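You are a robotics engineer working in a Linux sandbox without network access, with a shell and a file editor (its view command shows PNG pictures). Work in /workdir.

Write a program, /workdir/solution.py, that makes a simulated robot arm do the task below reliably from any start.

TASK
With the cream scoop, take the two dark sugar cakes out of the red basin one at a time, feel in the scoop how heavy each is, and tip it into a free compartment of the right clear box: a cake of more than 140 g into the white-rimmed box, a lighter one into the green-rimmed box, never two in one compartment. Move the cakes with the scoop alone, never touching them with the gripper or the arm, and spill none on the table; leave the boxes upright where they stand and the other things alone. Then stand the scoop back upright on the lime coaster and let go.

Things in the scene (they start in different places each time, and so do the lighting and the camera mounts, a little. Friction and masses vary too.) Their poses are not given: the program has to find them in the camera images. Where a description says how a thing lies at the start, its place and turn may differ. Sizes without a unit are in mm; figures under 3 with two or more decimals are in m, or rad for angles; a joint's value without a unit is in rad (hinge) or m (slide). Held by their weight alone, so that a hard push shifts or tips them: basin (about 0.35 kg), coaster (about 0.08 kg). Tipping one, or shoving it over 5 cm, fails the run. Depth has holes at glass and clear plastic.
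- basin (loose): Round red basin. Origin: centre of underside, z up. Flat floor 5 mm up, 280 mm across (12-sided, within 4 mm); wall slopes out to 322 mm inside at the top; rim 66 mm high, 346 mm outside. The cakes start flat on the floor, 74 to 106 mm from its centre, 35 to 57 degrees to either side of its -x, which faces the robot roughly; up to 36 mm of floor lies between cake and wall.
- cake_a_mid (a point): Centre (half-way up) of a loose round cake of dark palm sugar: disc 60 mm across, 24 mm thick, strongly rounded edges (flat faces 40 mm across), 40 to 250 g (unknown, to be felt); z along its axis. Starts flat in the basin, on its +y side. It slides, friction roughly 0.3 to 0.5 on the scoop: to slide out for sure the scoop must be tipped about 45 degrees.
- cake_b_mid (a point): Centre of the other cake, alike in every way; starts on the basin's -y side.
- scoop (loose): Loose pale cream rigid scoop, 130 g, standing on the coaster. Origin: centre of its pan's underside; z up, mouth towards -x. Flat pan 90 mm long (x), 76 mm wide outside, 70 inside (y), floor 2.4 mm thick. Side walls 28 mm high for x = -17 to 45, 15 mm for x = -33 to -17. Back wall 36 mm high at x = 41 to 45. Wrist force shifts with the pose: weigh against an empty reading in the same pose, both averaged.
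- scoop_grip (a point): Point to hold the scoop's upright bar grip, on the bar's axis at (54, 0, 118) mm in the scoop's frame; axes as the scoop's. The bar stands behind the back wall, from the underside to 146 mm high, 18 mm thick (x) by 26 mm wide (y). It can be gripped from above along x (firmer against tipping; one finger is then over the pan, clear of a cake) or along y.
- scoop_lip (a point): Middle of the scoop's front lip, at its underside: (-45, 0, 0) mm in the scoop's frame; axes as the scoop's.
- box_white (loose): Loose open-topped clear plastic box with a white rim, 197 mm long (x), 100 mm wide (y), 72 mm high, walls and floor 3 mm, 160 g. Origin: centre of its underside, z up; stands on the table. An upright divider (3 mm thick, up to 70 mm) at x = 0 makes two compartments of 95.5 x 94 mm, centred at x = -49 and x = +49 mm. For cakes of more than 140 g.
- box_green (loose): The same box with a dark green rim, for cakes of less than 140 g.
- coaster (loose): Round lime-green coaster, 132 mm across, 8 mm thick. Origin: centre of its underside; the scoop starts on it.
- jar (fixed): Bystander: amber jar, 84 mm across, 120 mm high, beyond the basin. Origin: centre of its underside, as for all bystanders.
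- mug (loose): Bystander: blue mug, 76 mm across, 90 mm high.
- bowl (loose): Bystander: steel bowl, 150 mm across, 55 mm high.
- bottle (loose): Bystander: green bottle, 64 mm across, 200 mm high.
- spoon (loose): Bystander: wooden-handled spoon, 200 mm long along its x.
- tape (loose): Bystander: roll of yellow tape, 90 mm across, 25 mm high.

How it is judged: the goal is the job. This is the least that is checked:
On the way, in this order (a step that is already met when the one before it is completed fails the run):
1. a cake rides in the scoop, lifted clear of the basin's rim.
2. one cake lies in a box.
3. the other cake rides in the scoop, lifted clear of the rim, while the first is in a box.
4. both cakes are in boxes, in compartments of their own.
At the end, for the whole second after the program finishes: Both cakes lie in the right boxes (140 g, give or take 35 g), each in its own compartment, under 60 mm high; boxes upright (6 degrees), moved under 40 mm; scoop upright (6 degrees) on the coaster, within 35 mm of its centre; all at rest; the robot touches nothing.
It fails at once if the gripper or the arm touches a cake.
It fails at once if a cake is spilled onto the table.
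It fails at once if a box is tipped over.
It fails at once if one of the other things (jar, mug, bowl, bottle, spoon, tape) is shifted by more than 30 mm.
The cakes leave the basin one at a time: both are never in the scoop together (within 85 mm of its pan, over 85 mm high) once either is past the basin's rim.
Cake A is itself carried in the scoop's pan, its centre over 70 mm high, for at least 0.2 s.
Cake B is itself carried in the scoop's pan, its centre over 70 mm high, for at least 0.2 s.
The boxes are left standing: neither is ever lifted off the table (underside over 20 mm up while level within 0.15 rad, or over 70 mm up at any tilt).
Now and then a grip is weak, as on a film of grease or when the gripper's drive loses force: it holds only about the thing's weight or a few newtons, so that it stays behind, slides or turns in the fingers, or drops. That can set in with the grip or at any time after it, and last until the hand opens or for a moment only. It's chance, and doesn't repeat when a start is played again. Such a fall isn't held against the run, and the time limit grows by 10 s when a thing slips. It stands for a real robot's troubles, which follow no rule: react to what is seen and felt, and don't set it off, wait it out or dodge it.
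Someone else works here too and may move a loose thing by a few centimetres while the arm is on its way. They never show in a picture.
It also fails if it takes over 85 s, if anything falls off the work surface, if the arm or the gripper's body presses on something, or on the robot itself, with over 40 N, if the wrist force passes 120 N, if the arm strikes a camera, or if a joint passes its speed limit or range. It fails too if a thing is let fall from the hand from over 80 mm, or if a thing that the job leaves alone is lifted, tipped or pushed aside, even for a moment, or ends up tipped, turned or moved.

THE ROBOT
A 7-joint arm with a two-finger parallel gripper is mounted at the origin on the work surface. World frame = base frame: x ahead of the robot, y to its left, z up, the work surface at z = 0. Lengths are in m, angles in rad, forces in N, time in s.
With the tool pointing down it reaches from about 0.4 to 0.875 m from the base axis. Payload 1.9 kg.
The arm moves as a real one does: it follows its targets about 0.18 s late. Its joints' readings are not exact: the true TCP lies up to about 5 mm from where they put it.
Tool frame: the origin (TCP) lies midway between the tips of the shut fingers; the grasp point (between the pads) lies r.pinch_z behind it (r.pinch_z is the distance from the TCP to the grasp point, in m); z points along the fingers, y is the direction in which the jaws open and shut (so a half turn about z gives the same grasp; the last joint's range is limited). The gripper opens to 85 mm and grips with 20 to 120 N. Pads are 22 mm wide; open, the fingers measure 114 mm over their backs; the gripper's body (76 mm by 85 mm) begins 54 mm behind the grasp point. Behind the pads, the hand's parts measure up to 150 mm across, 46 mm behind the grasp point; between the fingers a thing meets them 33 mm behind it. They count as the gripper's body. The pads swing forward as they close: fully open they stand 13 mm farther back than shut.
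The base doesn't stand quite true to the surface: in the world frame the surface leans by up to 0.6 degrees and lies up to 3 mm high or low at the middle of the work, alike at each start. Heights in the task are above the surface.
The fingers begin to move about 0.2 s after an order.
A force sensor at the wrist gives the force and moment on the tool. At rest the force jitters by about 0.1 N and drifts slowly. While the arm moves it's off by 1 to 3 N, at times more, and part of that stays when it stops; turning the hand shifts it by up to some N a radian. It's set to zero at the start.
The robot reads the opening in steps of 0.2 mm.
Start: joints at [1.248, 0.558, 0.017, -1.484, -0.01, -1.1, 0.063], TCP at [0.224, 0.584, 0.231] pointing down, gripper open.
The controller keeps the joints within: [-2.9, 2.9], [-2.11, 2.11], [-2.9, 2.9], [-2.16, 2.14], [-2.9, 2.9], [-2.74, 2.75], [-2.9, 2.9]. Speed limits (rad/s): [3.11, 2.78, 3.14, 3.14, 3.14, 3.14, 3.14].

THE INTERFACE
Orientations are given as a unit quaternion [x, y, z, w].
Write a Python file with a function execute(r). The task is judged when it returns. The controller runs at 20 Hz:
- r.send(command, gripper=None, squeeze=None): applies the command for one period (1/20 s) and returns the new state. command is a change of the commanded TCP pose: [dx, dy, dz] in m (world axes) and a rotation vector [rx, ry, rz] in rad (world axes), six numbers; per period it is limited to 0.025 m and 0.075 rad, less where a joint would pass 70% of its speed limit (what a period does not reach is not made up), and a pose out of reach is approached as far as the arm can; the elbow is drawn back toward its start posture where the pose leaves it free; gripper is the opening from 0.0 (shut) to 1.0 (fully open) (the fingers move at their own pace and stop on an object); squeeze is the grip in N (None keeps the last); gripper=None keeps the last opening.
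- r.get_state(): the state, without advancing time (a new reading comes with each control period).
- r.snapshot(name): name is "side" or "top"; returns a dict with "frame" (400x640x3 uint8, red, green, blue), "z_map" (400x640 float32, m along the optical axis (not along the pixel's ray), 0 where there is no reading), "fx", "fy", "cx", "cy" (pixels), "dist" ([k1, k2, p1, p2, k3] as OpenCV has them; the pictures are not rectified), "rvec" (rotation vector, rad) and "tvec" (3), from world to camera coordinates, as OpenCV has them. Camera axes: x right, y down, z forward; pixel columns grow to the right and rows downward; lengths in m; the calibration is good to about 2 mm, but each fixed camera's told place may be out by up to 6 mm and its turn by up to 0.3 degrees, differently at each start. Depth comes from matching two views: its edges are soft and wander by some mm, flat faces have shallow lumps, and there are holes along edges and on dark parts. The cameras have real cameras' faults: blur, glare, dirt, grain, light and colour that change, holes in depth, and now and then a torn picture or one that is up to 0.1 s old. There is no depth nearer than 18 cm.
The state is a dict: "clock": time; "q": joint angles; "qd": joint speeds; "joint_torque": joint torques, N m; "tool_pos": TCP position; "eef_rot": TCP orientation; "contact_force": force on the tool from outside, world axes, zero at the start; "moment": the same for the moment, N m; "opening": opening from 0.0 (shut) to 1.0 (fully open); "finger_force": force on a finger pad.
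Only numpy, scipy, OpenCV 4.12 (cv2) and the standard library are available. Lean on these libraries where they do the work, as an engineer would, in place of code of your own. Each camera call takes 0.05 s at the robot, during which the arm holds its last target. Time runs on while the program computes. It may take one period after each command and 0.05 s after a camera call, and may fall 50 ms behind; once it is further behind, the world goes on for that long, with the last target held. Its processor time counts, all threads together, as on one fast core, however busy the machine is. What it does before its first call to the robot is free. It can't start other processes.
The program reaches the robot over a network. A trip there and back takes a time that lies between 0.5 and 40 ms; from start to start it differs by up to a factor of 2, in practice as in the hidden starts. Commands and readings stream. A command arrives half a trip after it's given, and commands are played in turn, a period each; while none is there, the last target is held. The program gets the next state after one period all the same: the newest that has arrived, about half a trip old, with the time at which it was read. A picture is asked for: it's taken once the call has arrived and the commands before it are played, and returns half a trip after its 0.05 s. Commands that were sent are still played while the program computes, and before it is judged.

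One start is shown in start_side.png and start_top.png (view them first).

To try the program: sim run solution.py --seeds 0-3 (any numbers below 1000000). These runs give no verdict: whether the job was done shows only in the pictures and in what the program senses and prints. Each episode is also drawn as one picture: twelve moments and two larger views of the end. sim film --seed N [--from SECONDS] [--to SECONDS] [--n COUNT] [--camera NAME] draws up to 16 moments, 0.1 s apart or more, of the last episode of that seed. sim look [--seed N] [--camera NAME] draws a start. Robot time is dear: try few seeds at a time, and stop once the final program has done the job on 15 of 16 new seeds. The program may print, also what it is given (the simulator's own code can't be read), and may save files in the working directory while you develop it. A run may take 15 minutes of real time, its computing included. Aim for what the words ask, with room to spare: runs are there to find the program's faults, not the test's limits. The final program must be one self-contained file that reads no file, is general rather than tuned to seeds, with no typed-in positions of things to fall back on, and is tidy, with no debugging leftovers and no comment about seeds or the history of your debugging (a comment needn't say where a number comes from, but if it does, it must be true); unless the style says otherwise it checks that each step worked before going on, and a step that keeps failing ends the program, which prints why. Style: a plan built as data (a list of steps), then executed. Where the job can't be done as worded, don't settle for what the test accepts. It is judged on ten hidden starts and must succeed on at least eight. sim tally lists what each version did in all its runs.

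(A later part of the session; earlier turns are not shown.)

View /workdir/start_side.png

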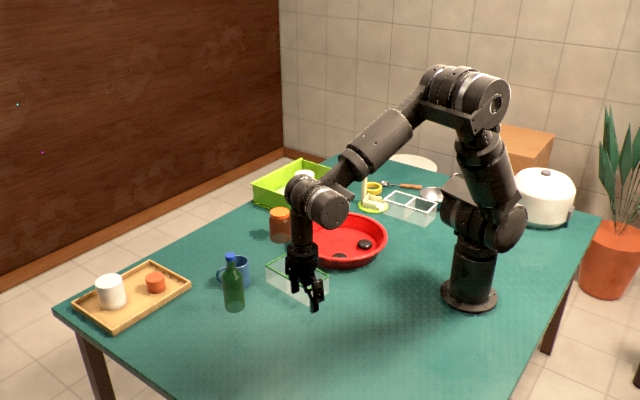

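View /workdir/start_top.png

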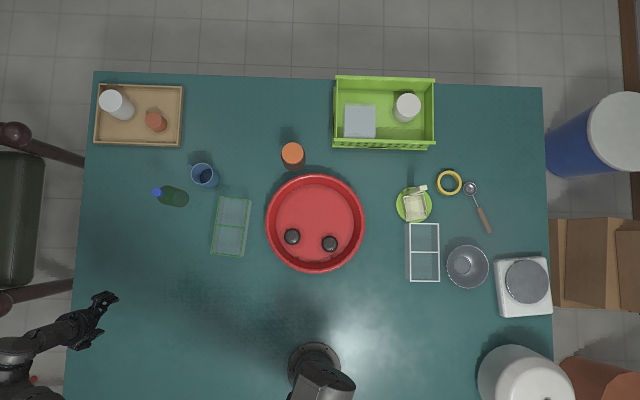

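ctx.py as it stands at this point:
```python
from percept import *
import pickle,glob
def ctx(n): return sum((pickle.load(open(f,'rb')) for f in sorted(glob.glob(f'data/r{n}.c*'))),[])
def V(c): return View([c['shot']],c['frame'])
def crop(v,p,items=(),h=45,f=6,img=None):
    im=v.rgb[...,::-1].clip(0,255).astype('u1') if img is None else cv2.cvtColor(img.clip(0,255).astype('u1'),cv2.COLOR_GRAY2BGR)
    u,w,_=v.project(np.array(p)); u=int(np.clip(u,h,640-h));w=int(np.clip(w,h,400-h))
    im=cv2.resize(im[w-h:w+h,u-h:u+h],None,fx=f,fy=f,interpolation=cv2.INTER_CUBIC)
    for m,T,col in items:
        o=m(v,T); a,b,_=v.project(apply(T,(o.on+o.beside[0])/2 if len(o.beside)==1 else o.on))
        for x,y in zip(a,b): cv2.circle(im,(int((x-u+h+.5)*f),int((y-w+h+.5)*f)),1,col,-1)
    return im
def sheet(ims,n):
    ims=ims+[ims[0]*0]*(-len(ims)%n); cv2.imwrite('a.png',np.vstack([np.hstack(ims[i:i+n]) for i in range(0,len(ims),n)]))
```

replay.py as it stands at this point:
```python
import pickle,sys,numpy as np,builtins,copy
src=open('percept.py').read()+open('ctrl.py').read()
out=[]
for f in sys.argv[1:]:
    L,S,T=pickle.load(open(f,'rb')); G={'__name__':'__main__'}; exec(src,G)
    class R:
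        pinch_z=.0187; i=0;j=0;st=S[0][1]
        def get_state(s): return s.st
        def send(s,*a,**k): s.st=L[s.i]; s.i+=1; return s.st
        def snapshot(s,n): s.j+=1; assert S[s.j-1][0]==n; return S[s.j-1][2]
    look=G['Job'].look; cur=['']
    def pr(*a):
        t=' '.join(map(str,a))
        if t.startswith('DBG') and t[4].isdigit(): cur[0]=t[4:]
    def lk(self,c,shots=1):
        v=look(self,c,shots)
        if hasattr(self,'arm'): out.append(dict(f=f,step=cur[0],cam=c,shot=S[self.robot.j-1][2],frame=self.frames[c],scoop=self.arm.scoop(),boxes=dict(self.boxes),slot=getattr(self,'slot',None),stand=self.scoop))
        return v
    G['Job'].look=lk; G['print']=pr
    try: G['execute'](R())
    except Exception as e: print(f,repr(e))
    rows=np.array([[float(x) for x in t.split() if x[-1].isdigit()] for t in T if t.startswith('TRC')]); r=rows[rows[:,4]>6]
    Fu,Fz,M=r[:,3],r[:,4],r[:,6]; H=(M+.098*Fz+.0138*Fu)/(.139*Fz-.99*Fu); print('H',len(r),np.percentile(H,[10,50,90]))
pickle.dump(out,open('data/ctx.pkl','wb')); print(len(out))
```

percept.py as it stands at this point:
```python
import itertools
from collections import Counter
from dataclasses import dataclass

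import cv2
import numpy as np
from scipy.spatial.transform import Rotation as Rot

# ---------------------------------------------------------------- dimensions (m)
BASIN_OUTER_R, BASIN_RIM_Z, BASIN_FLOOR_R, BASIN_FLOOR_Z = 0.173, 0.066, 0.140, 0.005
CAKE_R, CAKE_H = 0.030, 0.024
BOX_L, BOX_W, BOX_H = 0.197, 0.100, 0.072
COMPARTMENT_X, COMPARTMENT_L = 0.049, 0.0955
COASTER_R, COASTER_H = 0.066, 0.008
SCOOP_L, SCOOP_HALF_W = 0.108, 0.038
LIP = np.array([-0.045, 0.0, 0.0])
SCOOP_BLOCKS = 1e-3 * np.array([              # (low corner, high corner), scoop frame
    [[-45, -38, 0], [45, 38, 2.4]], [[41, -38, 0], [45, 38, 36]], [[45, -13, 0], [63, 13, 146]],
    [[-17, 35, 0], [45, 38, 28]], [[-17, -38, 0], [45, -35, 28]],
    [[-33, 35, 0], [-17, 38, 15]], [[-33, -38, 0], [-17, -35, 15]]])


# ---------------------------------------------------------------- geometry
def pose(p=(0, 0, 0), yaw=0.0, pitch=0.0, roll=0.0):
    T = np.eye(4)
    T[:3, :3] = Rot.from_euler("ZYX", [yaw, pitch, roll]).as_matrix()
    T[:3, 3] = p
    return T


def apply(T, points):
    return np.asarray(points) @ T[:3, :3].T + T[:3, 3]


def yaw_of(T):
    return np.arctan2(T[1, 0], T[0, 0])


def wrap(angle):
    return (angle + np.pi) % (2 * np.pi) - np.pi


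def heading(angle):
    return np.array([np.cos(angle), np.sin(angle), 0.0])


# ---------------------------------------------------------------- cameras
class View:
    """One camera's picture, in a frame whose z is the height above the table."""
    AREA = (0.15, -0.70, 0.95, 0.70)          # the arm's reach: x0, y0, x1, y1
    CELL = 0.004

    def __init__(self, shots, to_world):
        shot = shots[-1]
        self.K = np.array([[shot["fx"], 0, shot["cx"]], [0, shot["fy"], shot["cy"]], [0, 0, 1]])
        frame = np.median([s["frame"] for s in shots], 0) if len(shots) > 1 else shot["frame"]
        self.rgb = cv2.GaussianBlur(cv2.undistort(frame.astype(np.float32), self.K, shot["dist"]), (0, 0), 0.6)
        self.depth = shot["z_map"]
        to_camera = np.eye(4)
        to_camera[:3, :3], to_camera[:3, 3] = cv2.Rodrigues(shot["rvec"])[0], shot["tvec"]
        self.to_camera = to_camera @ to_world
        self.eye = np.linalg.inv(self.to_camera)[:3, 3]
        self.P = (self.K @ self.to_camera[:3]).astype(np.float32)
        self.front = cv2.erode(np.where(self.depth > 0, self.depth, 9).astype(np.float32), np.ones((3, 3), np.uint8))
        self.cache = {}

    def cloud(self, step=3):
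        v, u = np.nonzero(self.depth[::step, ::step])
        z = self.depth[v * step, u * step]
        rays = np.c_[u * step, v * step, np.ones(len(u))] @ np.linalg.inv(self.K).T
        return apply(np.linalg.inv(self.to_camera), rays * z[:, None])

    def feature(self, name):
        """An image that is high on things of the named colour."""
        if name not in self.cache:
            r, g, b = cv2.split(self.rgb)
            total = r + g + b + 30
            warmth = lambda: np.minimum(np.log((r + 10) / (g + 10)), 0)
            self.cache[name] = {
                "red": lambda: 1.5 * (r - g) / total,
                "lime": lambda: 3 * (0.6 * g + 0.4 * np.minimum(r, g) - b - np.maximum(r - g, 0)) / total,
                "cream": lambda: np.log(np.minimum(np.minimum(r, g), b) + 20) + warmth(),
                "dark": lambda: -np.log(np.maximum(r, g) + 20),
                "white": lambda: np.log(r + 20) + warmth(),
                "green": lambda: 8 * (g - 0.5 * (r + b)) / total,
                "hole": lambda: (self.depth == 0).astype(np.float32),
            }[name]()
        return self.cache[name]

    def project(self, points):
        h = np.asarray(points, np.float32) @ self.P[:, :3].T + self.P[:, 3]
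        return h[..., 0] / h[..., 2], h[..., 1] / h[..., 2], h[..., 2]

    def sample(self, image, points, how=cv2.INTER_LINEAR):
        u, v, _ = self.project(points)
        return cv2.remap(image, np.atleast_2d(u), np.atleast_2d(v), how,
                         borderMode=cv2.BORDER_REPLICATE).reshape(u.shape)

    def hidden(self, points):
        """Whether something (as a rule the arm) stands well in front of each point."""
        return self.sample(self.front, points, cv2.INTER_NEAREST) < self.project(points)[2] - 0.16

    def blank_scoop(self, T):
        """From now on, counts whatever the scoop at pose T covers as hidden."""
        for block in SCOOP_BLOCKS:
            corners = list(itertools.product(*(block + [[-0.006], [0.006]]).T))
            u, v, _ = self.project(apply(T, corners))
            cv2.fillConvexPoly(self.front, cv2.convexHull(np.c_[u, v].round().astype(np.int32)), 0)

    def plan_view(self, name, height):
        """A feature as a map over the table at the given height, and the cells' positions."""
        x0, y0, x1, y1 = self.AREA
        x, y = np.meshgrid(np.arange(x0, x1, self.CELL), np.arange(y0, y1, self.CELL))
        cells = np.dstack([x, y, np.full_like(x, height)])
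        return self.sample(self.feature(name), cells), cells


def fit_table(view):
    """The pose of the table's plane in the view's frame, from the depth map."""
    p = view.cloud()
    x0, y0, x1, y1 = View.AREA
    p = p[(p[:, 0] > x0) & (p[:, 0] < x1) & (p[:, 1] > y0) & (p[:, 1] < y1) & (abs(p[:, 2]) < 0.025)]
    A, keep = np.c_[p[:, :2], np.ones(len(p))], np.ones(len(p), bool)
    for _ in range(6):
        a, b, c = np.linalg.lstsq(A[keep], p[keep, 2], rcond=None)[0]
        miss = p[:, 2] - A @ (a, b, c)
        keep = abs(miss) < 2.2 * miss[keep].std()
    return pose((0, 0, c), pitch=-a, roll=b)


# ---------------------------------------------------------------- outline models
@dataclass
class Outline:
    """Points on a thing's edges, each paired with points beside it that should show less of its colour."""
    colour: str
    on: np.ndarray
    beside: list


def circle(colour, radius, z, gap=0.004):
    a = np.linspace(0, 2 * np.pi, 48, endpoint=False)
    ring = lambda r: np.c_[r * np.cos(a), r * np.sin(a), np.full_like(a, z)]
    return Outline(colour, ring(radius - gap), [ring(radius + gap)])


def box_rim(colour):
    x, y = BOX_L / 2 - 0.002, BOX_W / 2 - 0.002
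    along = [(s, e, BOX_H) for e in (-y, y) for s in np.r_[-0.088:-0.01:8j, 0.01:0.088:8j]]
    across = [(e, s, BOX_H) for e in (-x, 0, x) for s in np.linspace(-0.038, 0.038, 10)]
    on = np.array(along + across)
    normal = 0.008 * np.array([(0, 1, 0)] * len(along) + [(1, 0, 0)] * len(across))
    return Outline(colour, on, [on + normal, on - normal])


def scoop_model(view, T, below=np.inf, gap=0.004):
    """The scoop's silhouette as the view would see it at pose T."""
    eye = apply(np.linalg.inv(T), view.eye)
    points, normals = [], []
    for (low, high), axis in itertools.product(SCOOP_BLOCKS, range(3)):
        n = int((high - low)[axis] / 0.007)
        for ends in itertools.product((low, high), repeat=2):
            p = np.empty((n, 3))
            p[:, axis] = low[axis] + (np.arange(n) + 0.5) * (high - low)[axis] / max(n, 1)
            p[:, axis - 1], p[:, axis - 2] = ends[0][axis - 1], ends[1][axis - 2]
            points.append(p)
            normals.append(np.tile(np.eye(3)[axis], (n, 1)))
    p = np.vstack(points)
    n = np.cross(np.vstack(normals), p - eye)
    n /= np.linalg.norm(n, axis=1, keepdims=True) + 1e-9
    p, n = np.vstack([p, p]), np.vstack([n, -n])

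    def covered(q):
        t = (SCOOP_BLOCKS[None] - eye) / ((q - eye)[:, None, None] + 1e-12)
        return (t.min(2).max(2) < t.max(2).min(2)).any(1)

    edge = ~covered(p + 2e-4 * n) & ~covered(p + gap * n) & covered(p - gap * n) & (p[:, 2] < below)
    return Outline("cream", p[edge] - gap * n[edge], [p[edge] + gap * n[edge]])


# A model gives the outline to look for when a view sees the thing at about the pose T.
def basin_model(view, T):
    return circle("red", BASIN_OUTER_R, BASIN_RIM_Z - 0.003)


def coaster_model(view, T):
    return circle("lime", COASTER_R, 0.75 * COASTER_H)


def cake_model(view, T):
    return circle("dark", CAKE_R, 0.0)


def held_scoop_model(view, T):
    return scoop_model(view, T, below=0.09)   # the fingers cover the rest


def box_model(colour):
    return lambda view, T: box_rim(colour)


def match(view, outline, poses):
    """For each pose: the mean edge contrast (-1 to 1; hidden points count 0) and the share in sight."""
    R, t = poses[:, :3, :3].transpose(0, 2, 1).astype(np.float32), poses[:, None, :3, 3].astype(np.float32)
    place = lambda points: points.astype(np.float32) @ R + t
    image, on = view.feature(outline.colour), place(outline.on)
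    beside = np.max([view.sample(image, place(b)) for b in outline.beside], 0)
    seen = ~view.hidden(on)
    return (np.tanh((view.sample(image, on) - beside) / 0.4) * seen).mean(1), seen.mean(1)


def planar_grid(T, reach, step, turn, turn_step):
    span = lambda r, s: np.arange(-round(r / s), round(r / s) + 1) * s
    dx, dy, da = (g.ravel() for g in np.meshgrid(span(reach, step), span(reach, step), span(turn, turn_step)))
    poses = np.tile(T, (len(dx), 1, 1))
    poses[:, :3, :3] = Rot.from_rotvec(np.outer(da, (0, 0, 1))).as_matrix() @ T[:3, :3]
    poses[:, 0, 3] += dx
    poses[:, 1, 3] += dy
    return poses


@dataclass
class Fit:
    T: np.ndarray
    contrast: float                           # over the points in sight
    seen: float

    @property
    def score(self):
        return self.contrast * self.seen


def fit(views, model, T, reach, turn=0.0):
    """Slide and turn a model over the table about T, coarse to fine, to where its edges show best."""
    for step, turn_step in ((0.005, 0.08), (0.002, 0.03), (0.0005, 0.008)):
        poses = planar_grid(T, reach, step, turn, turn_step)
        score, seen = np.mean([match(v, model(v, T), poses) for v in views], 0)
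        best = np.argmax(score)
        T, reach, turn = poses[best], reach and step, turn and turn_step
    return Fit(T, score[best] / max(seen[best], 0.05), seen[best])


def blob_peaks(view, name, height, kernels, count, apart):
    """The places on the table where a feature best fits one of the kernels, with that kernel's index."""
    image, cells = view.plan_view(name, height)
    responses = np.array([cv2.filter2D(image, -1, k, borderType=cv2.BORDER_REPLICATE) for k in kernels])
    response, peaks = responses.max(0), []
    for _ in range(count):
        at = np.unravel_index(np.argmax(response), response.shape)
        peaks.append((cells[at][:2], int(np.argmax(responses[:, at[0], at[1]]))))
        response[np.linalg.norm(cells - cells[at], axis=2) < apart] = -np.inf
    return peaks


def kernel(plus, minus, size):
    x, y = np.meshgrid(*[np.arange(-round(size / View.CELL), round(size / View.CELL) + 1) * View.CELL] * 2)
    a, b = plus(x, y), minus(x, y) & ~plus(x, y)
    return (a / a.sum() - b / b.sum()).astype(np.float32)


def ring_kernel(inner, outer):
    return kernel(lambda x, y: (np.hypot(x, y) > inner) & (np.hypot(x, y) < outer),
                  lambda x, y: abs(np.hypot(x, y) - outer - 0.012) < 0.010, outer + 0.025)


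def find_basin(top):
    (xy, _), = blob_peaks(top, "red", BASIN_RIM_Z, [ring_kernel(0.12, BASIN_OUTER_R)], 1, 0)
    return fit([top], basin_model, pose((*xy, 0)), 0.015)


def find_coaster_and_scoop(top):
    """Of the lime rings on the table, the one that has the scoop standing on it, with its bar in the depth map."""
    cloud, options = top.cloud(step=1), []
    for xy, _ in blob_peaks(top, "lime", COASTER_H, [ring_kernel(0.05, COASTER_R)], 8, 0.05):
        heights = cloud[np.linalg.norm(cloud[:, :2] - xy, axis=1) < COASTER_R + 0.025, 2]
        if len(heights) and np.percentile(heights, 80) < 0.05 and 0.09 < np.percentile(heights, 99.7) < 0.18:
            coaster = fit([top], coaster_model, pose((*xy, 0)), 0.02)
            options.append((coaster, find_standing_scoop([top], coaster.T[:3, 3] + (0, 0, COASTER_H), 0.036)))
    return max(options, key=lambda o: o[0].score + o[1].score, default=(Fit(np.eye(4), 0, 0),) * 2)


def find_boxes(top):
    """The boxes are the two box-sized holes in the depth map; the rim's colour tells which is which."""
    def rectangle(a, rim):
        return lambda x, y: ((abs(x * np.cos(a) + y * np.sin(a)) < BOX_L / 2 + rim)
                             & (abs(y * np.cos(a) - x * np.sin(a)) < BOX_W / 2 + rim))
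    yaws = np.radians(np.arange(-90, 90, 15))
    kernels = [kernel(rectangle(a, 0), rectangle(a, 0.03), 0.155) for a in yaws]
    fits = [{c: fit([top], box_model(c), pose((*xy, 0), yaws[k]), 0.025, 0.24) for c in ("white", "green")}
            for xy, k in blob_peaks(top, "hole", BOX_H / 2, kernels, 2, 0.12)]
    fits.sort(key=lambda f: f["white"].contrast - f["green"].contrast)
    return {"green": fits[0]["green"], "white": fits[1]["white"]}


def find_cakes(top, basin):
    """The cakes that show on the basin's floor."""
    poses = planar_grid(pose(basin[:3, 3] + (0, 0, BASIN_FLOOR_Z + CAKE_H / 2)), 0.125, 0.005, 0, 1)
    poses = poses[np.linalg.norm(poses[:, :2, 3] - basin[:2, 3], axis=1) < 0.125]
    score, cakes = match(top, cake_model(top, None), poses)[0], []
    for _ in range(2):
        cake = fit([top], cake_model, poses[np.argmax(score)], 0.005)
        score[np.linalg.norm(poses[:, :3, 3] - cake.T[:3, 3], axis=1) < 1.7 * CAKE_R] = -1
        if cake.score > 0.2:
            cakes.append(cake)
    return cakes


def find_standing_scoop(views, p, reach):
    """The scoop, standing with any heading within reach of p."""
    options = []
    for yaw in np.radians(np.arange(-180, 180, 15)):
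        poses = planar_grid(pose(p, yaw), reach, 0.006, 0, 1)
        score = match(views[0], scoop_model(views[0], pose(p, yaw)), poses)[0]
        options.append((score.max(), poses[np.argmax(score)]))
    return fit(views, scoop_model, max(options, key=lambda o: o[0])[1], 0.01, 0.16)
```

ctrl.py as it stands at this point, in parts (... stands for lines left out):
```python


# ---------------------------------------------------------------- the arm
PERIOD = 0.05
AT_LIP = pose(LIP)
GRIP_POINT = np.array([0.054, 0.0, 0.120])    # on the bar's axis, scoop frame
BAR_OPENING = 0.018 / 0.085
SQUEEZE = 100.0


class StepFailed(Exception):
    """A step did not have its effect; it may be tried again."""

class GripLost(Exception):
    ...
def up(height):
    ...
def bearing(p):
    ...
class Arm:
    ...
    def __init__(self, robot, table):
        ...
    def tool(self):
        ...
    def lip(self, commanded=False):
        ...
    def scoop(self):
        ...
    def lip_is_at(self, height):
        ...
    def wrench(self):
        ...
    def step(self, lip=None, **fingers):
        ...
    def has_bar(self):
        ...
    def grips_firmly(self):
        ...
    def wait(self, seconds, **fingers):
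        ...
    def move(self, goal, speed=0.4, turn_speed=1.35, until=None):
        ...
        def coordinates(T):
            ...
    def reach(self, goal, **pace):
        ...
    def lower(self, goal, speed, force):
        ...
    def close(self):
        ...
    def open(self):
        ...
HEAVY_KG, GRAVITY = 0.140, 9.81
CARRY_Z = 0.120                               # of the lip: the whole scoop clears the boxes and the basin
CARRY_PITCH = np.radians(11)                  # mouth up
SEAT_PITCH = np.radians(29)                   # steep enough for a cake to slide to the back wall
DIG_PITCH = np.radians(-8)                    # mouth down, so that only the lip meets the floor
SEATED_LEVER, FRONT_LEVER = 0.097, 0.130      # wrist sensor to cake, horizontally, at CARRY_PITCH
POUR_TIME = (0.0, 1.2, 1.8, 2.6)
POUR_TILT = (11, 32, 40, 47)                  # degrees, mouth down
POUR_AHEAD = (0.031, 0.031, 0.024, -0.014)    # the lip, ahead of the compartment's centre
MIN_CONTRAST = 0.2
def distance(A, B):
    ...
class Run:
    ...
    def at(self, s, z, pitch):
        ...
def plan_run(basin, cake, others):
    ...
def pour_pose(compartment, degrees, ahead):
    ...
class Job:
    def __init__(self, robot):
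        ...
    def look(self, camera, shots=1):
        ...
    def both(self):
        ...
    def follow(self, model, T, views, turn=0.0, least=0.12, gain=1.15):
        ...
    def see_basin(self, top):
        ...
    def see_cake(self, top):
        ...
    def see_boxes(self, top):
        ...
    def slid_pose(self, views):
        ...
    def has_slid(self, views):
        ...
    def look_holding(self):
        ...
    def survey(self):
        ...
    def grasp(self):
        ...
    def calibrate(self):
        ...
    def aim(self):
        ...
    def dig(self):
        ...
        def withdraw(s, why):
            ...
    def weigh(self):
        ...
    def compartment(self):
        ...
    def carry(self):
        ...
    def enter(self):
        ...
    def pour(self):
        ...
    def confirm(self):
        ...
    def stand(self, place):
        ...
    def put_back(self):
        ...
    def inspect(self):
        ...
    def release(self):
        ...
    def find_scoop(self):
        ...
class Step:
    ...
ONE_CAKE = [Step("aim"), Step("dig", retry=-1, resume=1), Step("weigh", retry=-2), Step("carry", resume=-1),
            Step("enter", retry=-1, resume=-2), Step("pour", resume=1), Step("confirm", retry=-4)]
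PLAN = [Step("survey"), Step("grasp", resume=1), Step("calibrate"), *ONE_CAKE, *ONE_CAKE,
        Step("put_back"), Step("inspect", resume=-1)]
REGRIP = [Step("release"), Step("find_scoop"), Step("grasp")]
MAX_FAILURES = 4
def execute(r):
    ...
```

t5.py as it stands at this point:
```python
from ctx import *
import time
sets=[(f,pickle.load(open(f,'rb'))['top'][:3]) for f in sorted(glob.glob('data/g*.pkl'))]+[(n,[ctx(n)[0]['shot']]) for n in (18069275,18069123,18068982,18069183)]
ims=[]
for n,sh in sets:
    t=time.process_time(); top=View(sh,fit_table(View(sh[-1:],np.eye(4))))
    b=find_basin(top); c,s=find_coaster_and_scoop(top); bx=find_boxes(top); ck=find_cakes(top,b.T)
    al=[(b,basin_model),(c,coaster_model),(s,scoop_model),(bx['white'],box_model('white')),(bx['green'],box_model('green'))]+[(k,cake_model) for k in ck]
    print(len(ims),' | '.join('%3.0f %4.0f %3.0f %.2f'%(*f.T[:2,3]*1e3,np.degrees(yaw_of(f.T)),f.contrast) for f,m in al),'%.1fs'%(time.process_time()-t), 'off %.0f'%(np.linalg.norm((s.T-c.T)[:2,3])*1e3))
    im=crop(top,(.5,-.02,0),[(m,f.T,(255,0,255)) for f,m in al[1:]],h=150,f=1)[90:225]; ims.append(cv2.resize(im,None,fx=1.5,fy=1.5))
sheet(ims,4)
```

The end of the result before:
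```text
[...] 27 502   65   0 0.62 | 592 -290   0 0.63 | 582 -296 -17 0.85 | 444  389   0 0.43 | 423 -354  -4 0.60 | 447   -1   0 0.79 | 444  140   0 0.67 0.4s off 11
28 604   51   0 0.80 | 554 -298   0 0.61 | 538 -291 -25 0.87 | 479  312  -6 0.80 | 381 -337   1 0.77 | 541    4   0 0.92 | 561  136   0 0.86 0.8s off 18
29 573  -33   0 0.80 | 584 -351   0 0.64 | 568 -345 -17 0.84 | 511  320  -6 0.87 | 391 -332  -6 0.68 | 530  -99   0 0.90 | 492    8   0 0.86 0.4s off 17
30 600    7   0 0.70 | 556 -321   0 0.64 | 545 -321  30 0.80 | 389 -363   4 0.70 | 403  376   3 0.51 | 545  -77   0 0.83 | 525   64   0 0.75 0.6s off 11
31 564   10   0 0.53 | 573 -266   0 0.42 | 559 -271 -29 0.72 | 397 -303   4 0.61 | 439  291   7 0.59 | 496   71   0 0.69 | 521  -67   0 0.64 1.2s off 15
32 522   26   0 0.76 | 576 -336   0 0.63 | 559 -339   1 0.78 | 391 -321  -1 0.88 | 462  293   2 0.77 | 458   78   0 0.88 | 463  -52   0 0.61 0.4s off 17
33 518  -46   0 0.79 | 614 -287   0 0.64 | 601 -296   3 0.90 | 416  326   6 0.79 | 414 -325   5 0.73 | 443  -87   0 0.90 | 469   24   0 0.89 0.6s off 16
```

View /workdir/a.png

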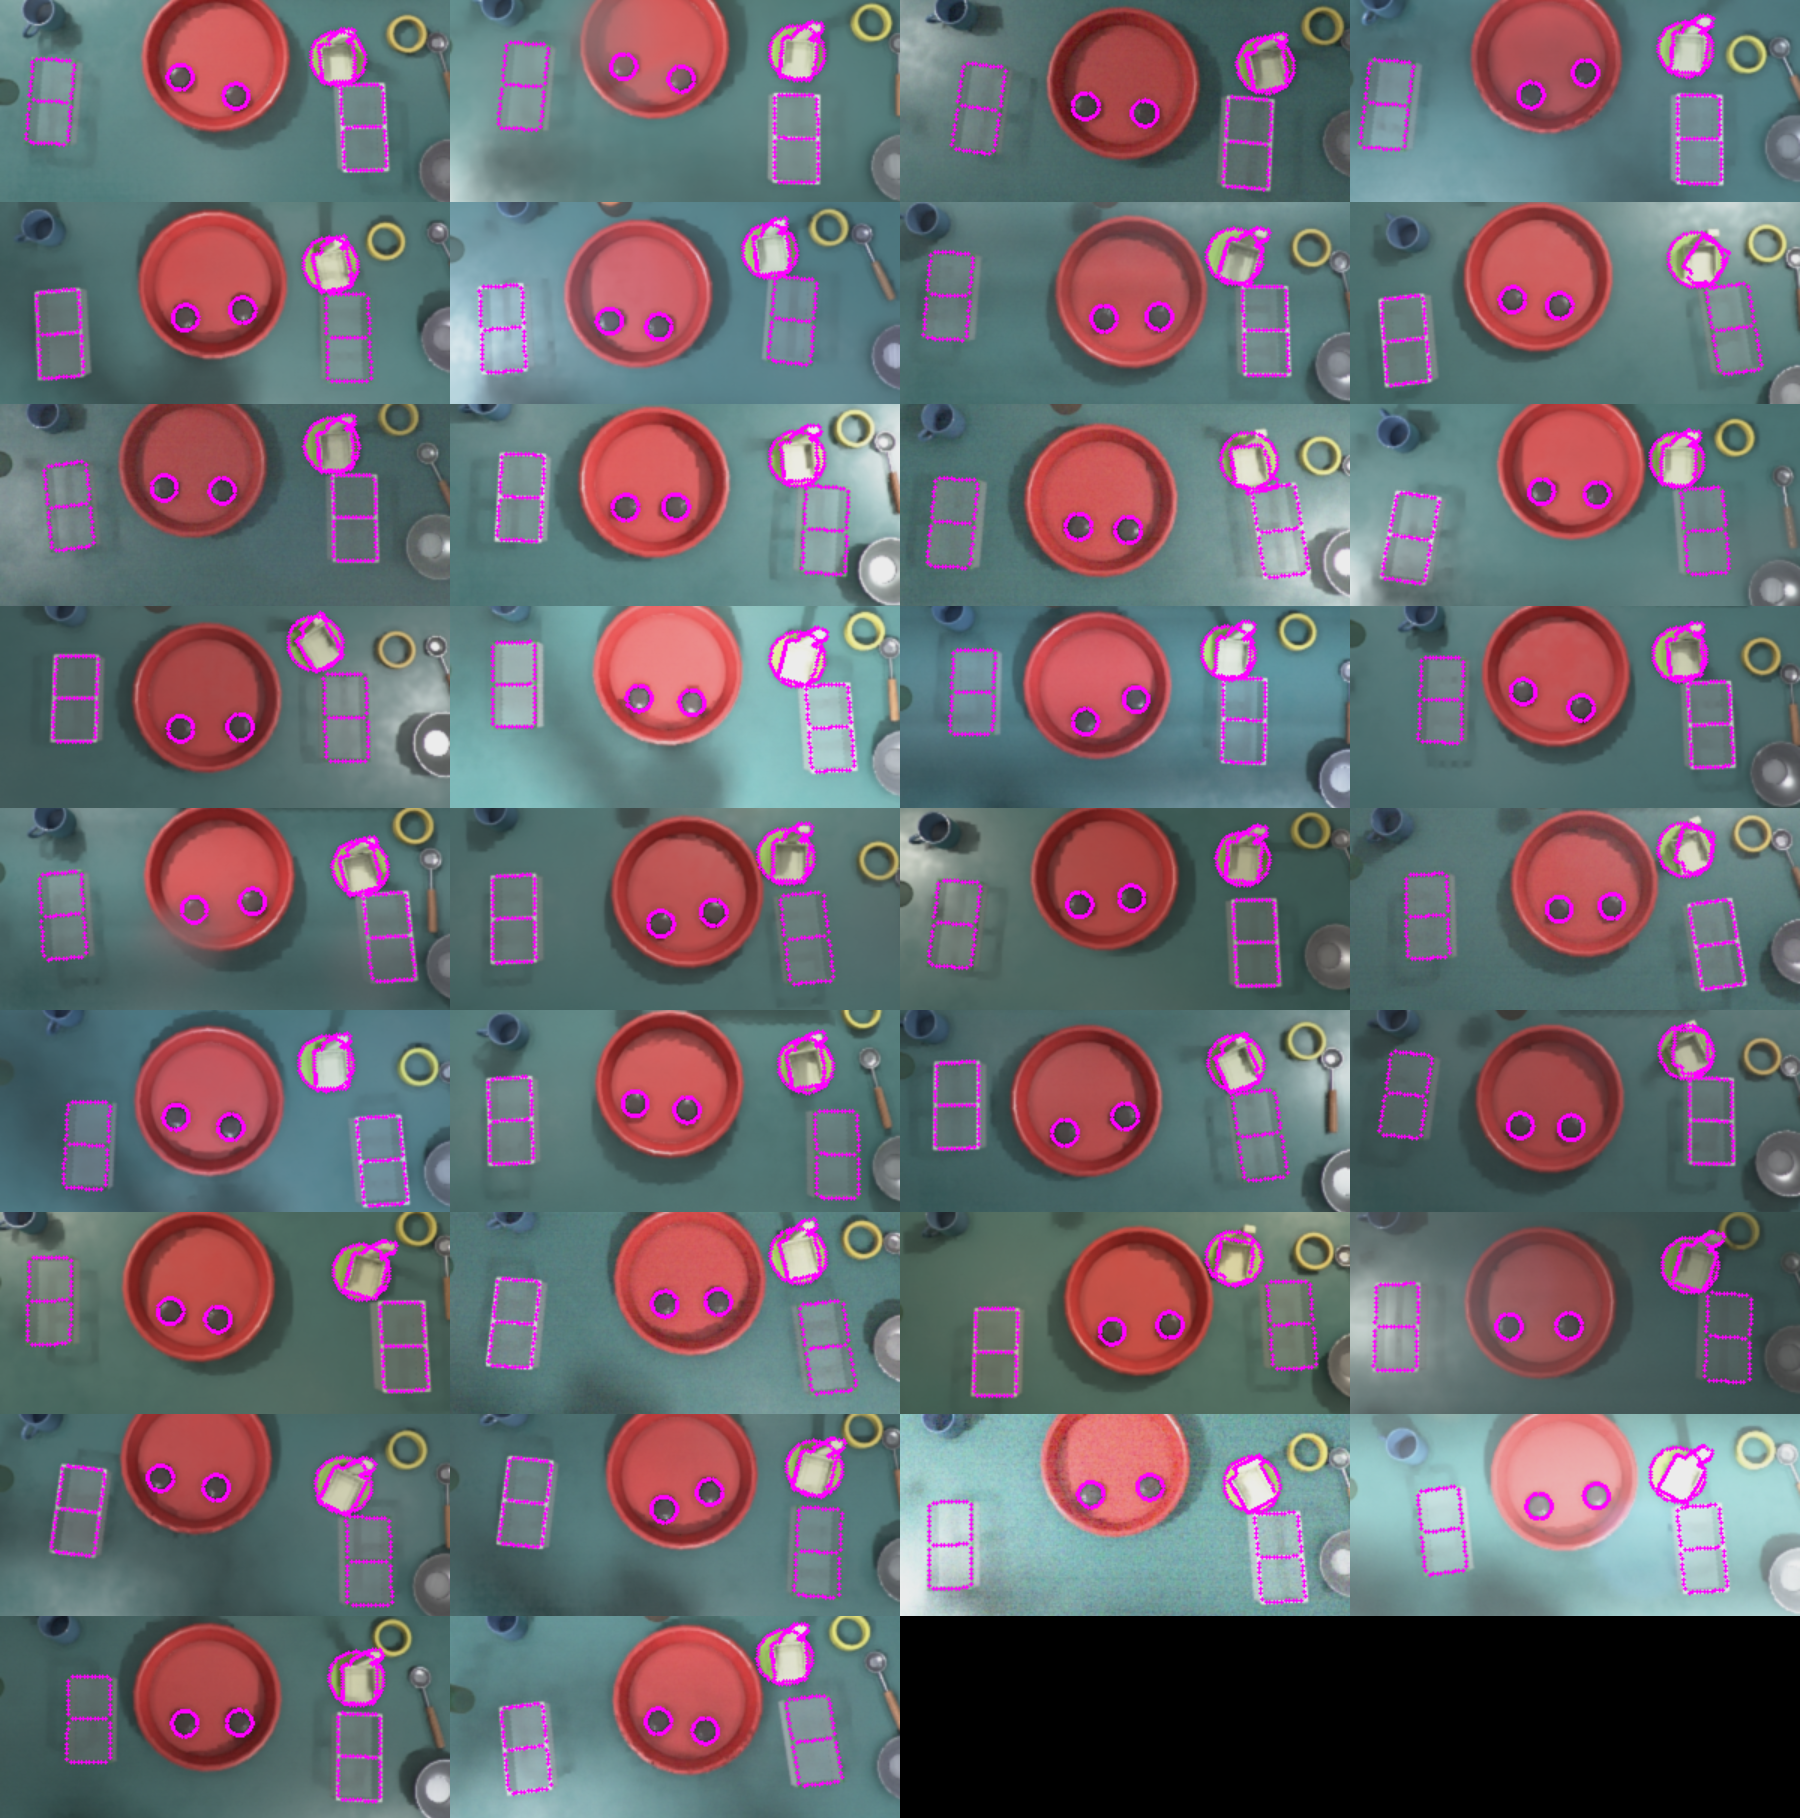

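```bash
cd /workdir; python3 - <<'E'
s=open('percept.py').read()
a=s.index("def find_coaster_and_scoop");b=s.index("def find_boxes")
s=s[:a]+'''def find_scoop(top, near, reach):
    """The scoop standing within reach of a point: its bar's top shows in the depth map, its heading in the picture."""
    cloud = top.cloud(step=1)
    cloud = cloud[np.linalg.norm(cloud[:, :2] - near[:2], axis=1) < reach + 0.2]
    tall = cloud[(cloud[:, 2] > 0.09) & (cloud[:, 2] < 0.19)]
    tall = tall[np.linalg.norm(tall[:, :2] - near[:2], axis=1) < reach + GRIP_POINT[0] + 0.02]
    best = Fit(np.eye(4), 0.0, 0.0)
    for _ in range(4):
        if not len(tall):
            break
        peak = tall[np.argmax(tall[:, 2])]
        close = np.linalg.norm(tall[:, :2] - peak[:2], axis=1) < 0.04
        bar = tall[close & (tall[:, 2] > peak[2] - 0.025)].mean(0)
        tall = tall[~close]
        if np.sum((np.linalg.norm(cloud[:, :2] - bar[:2], axis=1) < 0.07) & (cloud[:, 2] > 0.09)) > 130:
            continue                          # too bulky for the bar
        options = []
        for yaw in np.radians(np.arange(-180, 180, 12)):
            T = pose((*bar[:2], near[2]), yaw) @ pose((-GRIP_POINT[0], 0, 0))
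            poses = planar_grid(T, 0.012, 0.004, 0, 1)
            score = match(top, scoop_model(top, T), poses)[0]
            options.append((score.max(), poses[np.argmax(score)]))
        found = fit([top], scoop_model, max(options, key=lambda o: o[0])[1], 0.005, 0.16)
        best = max(best, found, key=lambda f: f.score)
    return best


def find_coaster(top):
    """The best lime ring that lies low on the table."""
    cloud, rings = top.cloud(), [Fit(np.eye(4), 0.0, 0.0)]
    for xy, _ in blob_peaks(top, "lime", COASTER_H, [ring_kernel(0.05, COASTER_R)], 8, 0.05):
        heights = cloud[np.linalg.norm(cloud[:, :2] - xy, axis=1) < COASTER_R + 0.025, 2]
        if len(heights) and np.mean(heights < 0.05) > 0.8:
            rings.append(fit([top], coaster_model, pose((*xy, 0)), 0.02))
    return max(rings, key=lambda f: f.score)


'''+s[b:s.index("def find_standing_scoop")].rstrip()+"\n"
s=s.replace("LIP = np.array([-0.045, 0.0, 0.0])\n","LIP = np.array([-0.045, 0.0, 0.0])\nGRIP_POINT = np.array([0.054, 0.0, 0.120])    # on the bar's axis, scoop frame\n")
open('percept.py','w').write(s)
s=open('ctrl.py').read().replace("GRIP_POINT = np.array([0.054, 0.0, 0.120])    # on the bar's axis, scoop frame\n","");open('ctrl.py','w').write(s)
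E
cat > t6.py <<'E'
from ctx import *
import time
sets=[(f,pickle.load(open(f,'rb'))['top'][:3]) for f in sorted(glob.glob('data/g*.pkl'))]+[(n,[ctx(n)[0]['shot']]) for n in (18069275,18069123,18068982,18069183)]
def feat(v,a,b_,w):
    r,g,b=cv2.split(v.rgb); lo=np.minimum(np.minimum(r,g),b)+20; hi=np.maximum(np.maximum(r,g),b)+20
    v.cache['cream']=a*np.log(lo)+b_*np.log(lo/hi)+w*np.minimum(np.log((r+10)/(g+10)),0)
P=[(1,0,1),(.6,1,.5),(.4,1.5,.5)]
ims=[]
for n,sh in sets:
    top=View(sh,fit_table(View(sh[-1:],np.eye(4)))); c=find_coaster(top); o='%2d %3.0f %4.0f %.2f'%(len(ims),*c.T[:2,3]*1e3,c.contrast); F=[]
    cl=top.cloud(1); k=cl[np.linalg.norm(cl[:,:2]-c.T[:2,3],axis=1)<.09,2]; o+=' n%d max%.3f'%((k>.09).sum(),k.max())
    for p in P:
        feat(top,*p); t=time.process_time(); f=find_scoop(top,c.T[:3,3]+(0,0,.008),.03); F.append(f); o+=' | %3.0f %4.0f %3.0f %.2f'%(*f.T[:2,3]*1e3,np.degrees(yaw_of(f.T)),f.contrast)
    print(o,'%.2f'%(time.process_time()-t)); ims.append(crop(top,c.T[:3,3]+(0,0,.03),[(scoop_model,F[1].T,(255,0,255))],h=30,f=5))
sheet(ims,6)
for n in (18068982,18069183):
  for c in ctx(n):
    if c['step'].split()[1] in('calibrate','aim','carry','put_back'):
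        v=V(c);o=c['step']+c['cam']
        for p in P: feat(v,*p); f=fit([v],held_scoop_model,c['scoop'],.012); o+=' | %5.1f %5.1f %.2f'%(*(f.T-c['scoop'])[:2,3]*1e3,f.contrast)
        print(o)
E
OMP_NUM_THREADS=1 python3 t6.py
```

View /workdir/a.png

```text
 0 584 -291 0.65 n56 max0.153 | 571 -287   6 0.81 | 570 -286   6 0.85 | 570 -286   6 0.86 0.22
 1 598 -311 0.62 n63 max0.151 | 580 -310  -7 0.89 | 580 -309  -6 0.90 | 580 -309  -6 0.91 0.22
 2 564 -347 0.70 n58 max0.154 | 551 -349  11 0.87 | 551 -348  11 0.88 | 551 -348  11 0.89 0.22
 3 607 -283 0.67 n73 max0.159 | 595 -288  -5 0.86 | 595 -287  -5 0.87 | 595 -287  -5 0.89 0.22
 4 560 -274 0.62 n52 max0.151 | 544 -276  10 0.83 | 544 -276  10 0.84 | 544 -276  10 0.84 0.21
 5 602 -249 0.67 n50 max0.149 | 591 -252   6 0.89 | 591 -252   6 0.90 | 591 -252   6 0.91 0.23
 6 592 -277 0.57 n77 max0.151 | 574 -285 -18 0.60 | 573 -284 -17 0.65 | 573 -284 -18 0.70 0.24
 7 575 -310 0.58 n52 max0.148 | 559 -318  -7 0.42 | 561 -318  -8 0.41 | 564 -318  -4 0.45 0.21
 8 615 -276 0.59 n75 max0.154 | 599 -283   3 0.86 | 598 -283   3 0.83 | 598 -283   3 0.82 0.21
 9 591 -310 0.62 n43 max0.157 | 583 -312   4 0.63 | 582 -312   4 0.69 | 582 -312   4 0.73 0.22
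10 580 -308 0.59 n69 max0.153 | 567 -306   6 0.64 | 567 -306   6 0.67 | 567 -305   5 0.70 0.24
11 595 -265 0.63 n60 max0.151 | 578 -266  -3 0.93 | 578 -265  -2 0.93 | 578 -265  -2 0.93 0.22
12 631 -233 0.63 n50 max0.148 | 617 -243  32 0.71 | 617 -243  31 0.74 | 617 -243  31 0.75 0.22
13 587 -316 0.58 n48 max0.158 | 575 -316 -16 0.75 | 576 -315 -17 0.80 | 576 -314 -17 0.83 0.23
14 615 -269 0.63 n62 max0.154 | 599 -276  -5 0.85 | 599 -276  -5 0.86 | 599 -276  -5 0.88 0.21
15 611 -270 0.67 n42 max0.149 | 601 -281   6 0.79 | 601 -280   6 0.81 | 601 -280   6 0.83 0.21
16 575 -343 0.67 n66 max0.154 | 561 -339  13 0.79 | 561 -338  14 0.83 | 561 -338  14 0.85 0.23
17 605 -280 0.63 n69 max0.152 | 592 -287  -3 0.60 | 591 -287  -3 0.66 | 590 -286  -3 0.71 0.24
18 602 -307 0.68 n36 max0.154 | 591 -305  -5 0.86 | 591 -304  -5 0.87 | 590 -304  -4 0.87 0.23
19 615 -290 0.57 n48 max0.156 | 607 -302  19 0.49 | 606 -302  19 0.52 | 605 -301  20 0.57 0.22
20 595 -257 0.65 n67 max0.159 | 579 -268   4 0.88 | 579 -267   4 0.88 | 579 -267   4 0.89 0.22
21 595 -334 0.71 n57 max0.151 | 587 -331  10 0.63 | 585 -331  11 0.70 | 584 -330  11 0.76 0.21
22 590 -281 0.61 n45 max0.153 | 574 -282  22 0.63 | 574 -281  21 0.73 | 574 -281  22 0.78 0.23
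23 621 -291 0.59 n57 max0.153 | 611 -293  24 0.51 | 610 -294  24 0.56 | 609 -294  23 0.62 0.25
24 568 -341 0.65 n57 max0.154 | 557 -346 -17 0.88 | 556 -346 -17 0.84 | 556 -346 -16 0.82 0.22
25 606 -314 0.71 n66 max0.159 | 598 -316  10 0.83 | 598 -315  10 0.85 | 597 -315  11 0.87 0.21
26 605 -283 0.62 n65 max0.154 | 597 -280 -12 0.46 | 597 -280 -12 0.49 | 596 -279 -12 0.52 0.21
27 592 -290 0.63 n57 max0.154 | 582 -296 -17 0.85 | 582 -296 -17 0.83 | 582 -296 -17 0.82 0.23
28 554 -298 0.61 n65 max0.155 | 537 -292 -24 0.87 | 537 -291 -24 0.87 | 537 -291 -24 0.87 0.23
29 584 -351 0.64 n60 max0.156 | 568 -346 -17 0.84 | 568 -345 -17 0.84 | 568 -344 -17 0.85 0.21
30 556 -321 0.64 n56 max0.157 | 545 -321  29 0.80 | 545 -321  30 0.87 | 545 -321  30 0.90 0.22
31 573 -266 0.42 n63 max0.155 | 559 -271 -29 0.73 | 559 -271 -29 0.76 | 559 -271 -29 0.79 0.21
32 576 -336 0.63 n60 max0.151 | 559 -339   1 0.77 | 558 -338   1 0.80 | 557 -338   1 0.81 0.22
33 614 -287 0.64 n62 max0.155 | 600 -296   3 0.90 | 600 -295   3 0.90 | 600 -295   3 0.91 0.21
8.2 calibratetop |  -3.5  -0.5 0.78 |  -3.5  -0.5 0.73 |  -3.5  -0.5 0.71
8.2 calibrateside |   0.0  -3.0 0.89 |   0.0  -2.5 0.76 |  -0.5  -2.0 0.72
10.6 aimtop |   0.5   0.0 0.86 |   0.5   0.0 0.95 |   0.5   0.0 0.97
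10.6 aimside |   2.0   0.0 0.90 |   3.5  -1.5 0.91 |   4.0  -2.0 0.91
21.6 carrytop |  12.5  -3.5 0.49 |  13.0  -1.5 0.40 |  13.0  -1.5 0.38
21.6 carryside |  -5.0   6.5 0.43 |  -5.5   9.0 0.34 |  -5.0   8.0 0.34
31.4 aimtop |  -3.0  -8.0 0.86 |  -2.0  -7.5 0.92 |  -1.5  -7.0 0.93
31.4 aimside |  -1.5  -2.5 0.73 |  -1.0  -4.5 0.85 |  -0.5  -5.5 0.87
44.3 carrytop |   1.5 -12.0 0.86 |   1.5 -12.0 0.72 |   2.0 -13.0 0.63
44.3 carryside |   4.5  -1.5 0.61 |   5.5   0.0 0.51 |   5.5   0.0 0.46
44.3 carrytop |   2.0 -12.5 0.84 |   2.0 -13.0 0.67 |   2.5 -14.0 0.58
44.3 carryside |   1.5  -0.5 0.58 |   1.5   0.5 0.49 |   2.0   2.5 0.45
51.3 carrytop |   1.5 -12.0 0.88 |   1.5 -12.0 0.72 |   2.0 -13.0 0.62
51.3 carryside |   1.0   1.0 0.54 |   1.0   1.0 0.46 |   9.5 -16.0 0.47
59.9 put_backtop |  -1.5  -1.5 0.83 |  -1.5  -1.5 0.78 |  -1.0  -3.0 0.78
59.9 put_backside |  -1.0   3.5 0.90 |  -1.5   4.0 0.77 |  -1.5   4.0 0.74
8.2 calibratetop |  -7.5   1.5 0.86 |  -7.0   2.0 0.91 |  -6.5   5.0 0.88
8.2 calibrateside |  -6.5   1.5 0.89 |  -6.5   1.5 0.73 |  -6.5   1.5 0.63
10.4 aimtop |  -0.5   0.0 0.88 |  -1.0   1.5 0.92 |  -1.0   1.5 0.93
10.4 aimside |   2.5  -4.0 0.95 |   2.5  -4.0 0.93 |   3.0  -4.0 0.89
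21.2 carrytop |  -2.5  -1.0 0.57 |  -2.5   0.0 0.41 |   5.5   4.0 0.38
21.2 carryside |  -2.5   1.0 0.53 |   3.5 -16.0 0.23 |   3.5 -16.0 0.15
30.7 aimtop |  -4.5  -4.5 0.82 |  -4.5  -4.5 0.80 |  -4.5  -4.5 0.75
30.7 aimside |  -2.5  -0.5 0.94 |  -1.0  -1.5 0.93 |  -0.5  -2.0 0.92
43.1 carrytop |  -2.5  -2.5 0.62 |  -1.0  -0.5 0.51 |   0.0   1.0 0.48
43.1 carryside |  -1.5   4.5 0.51 |  -1.0   2.0 0.22 |  -1.0   1.5 0.09
53.7 put_backtop |  -1.0  -2.0 0.86 |  -1.0  -2.0 0.84 |  -1.0  -2.0 0.83
53.7 put_backside |  -4.5   4.0 0.93 |  -4.5   5.0 0.81 |  -4.5   5.0 0.71
```

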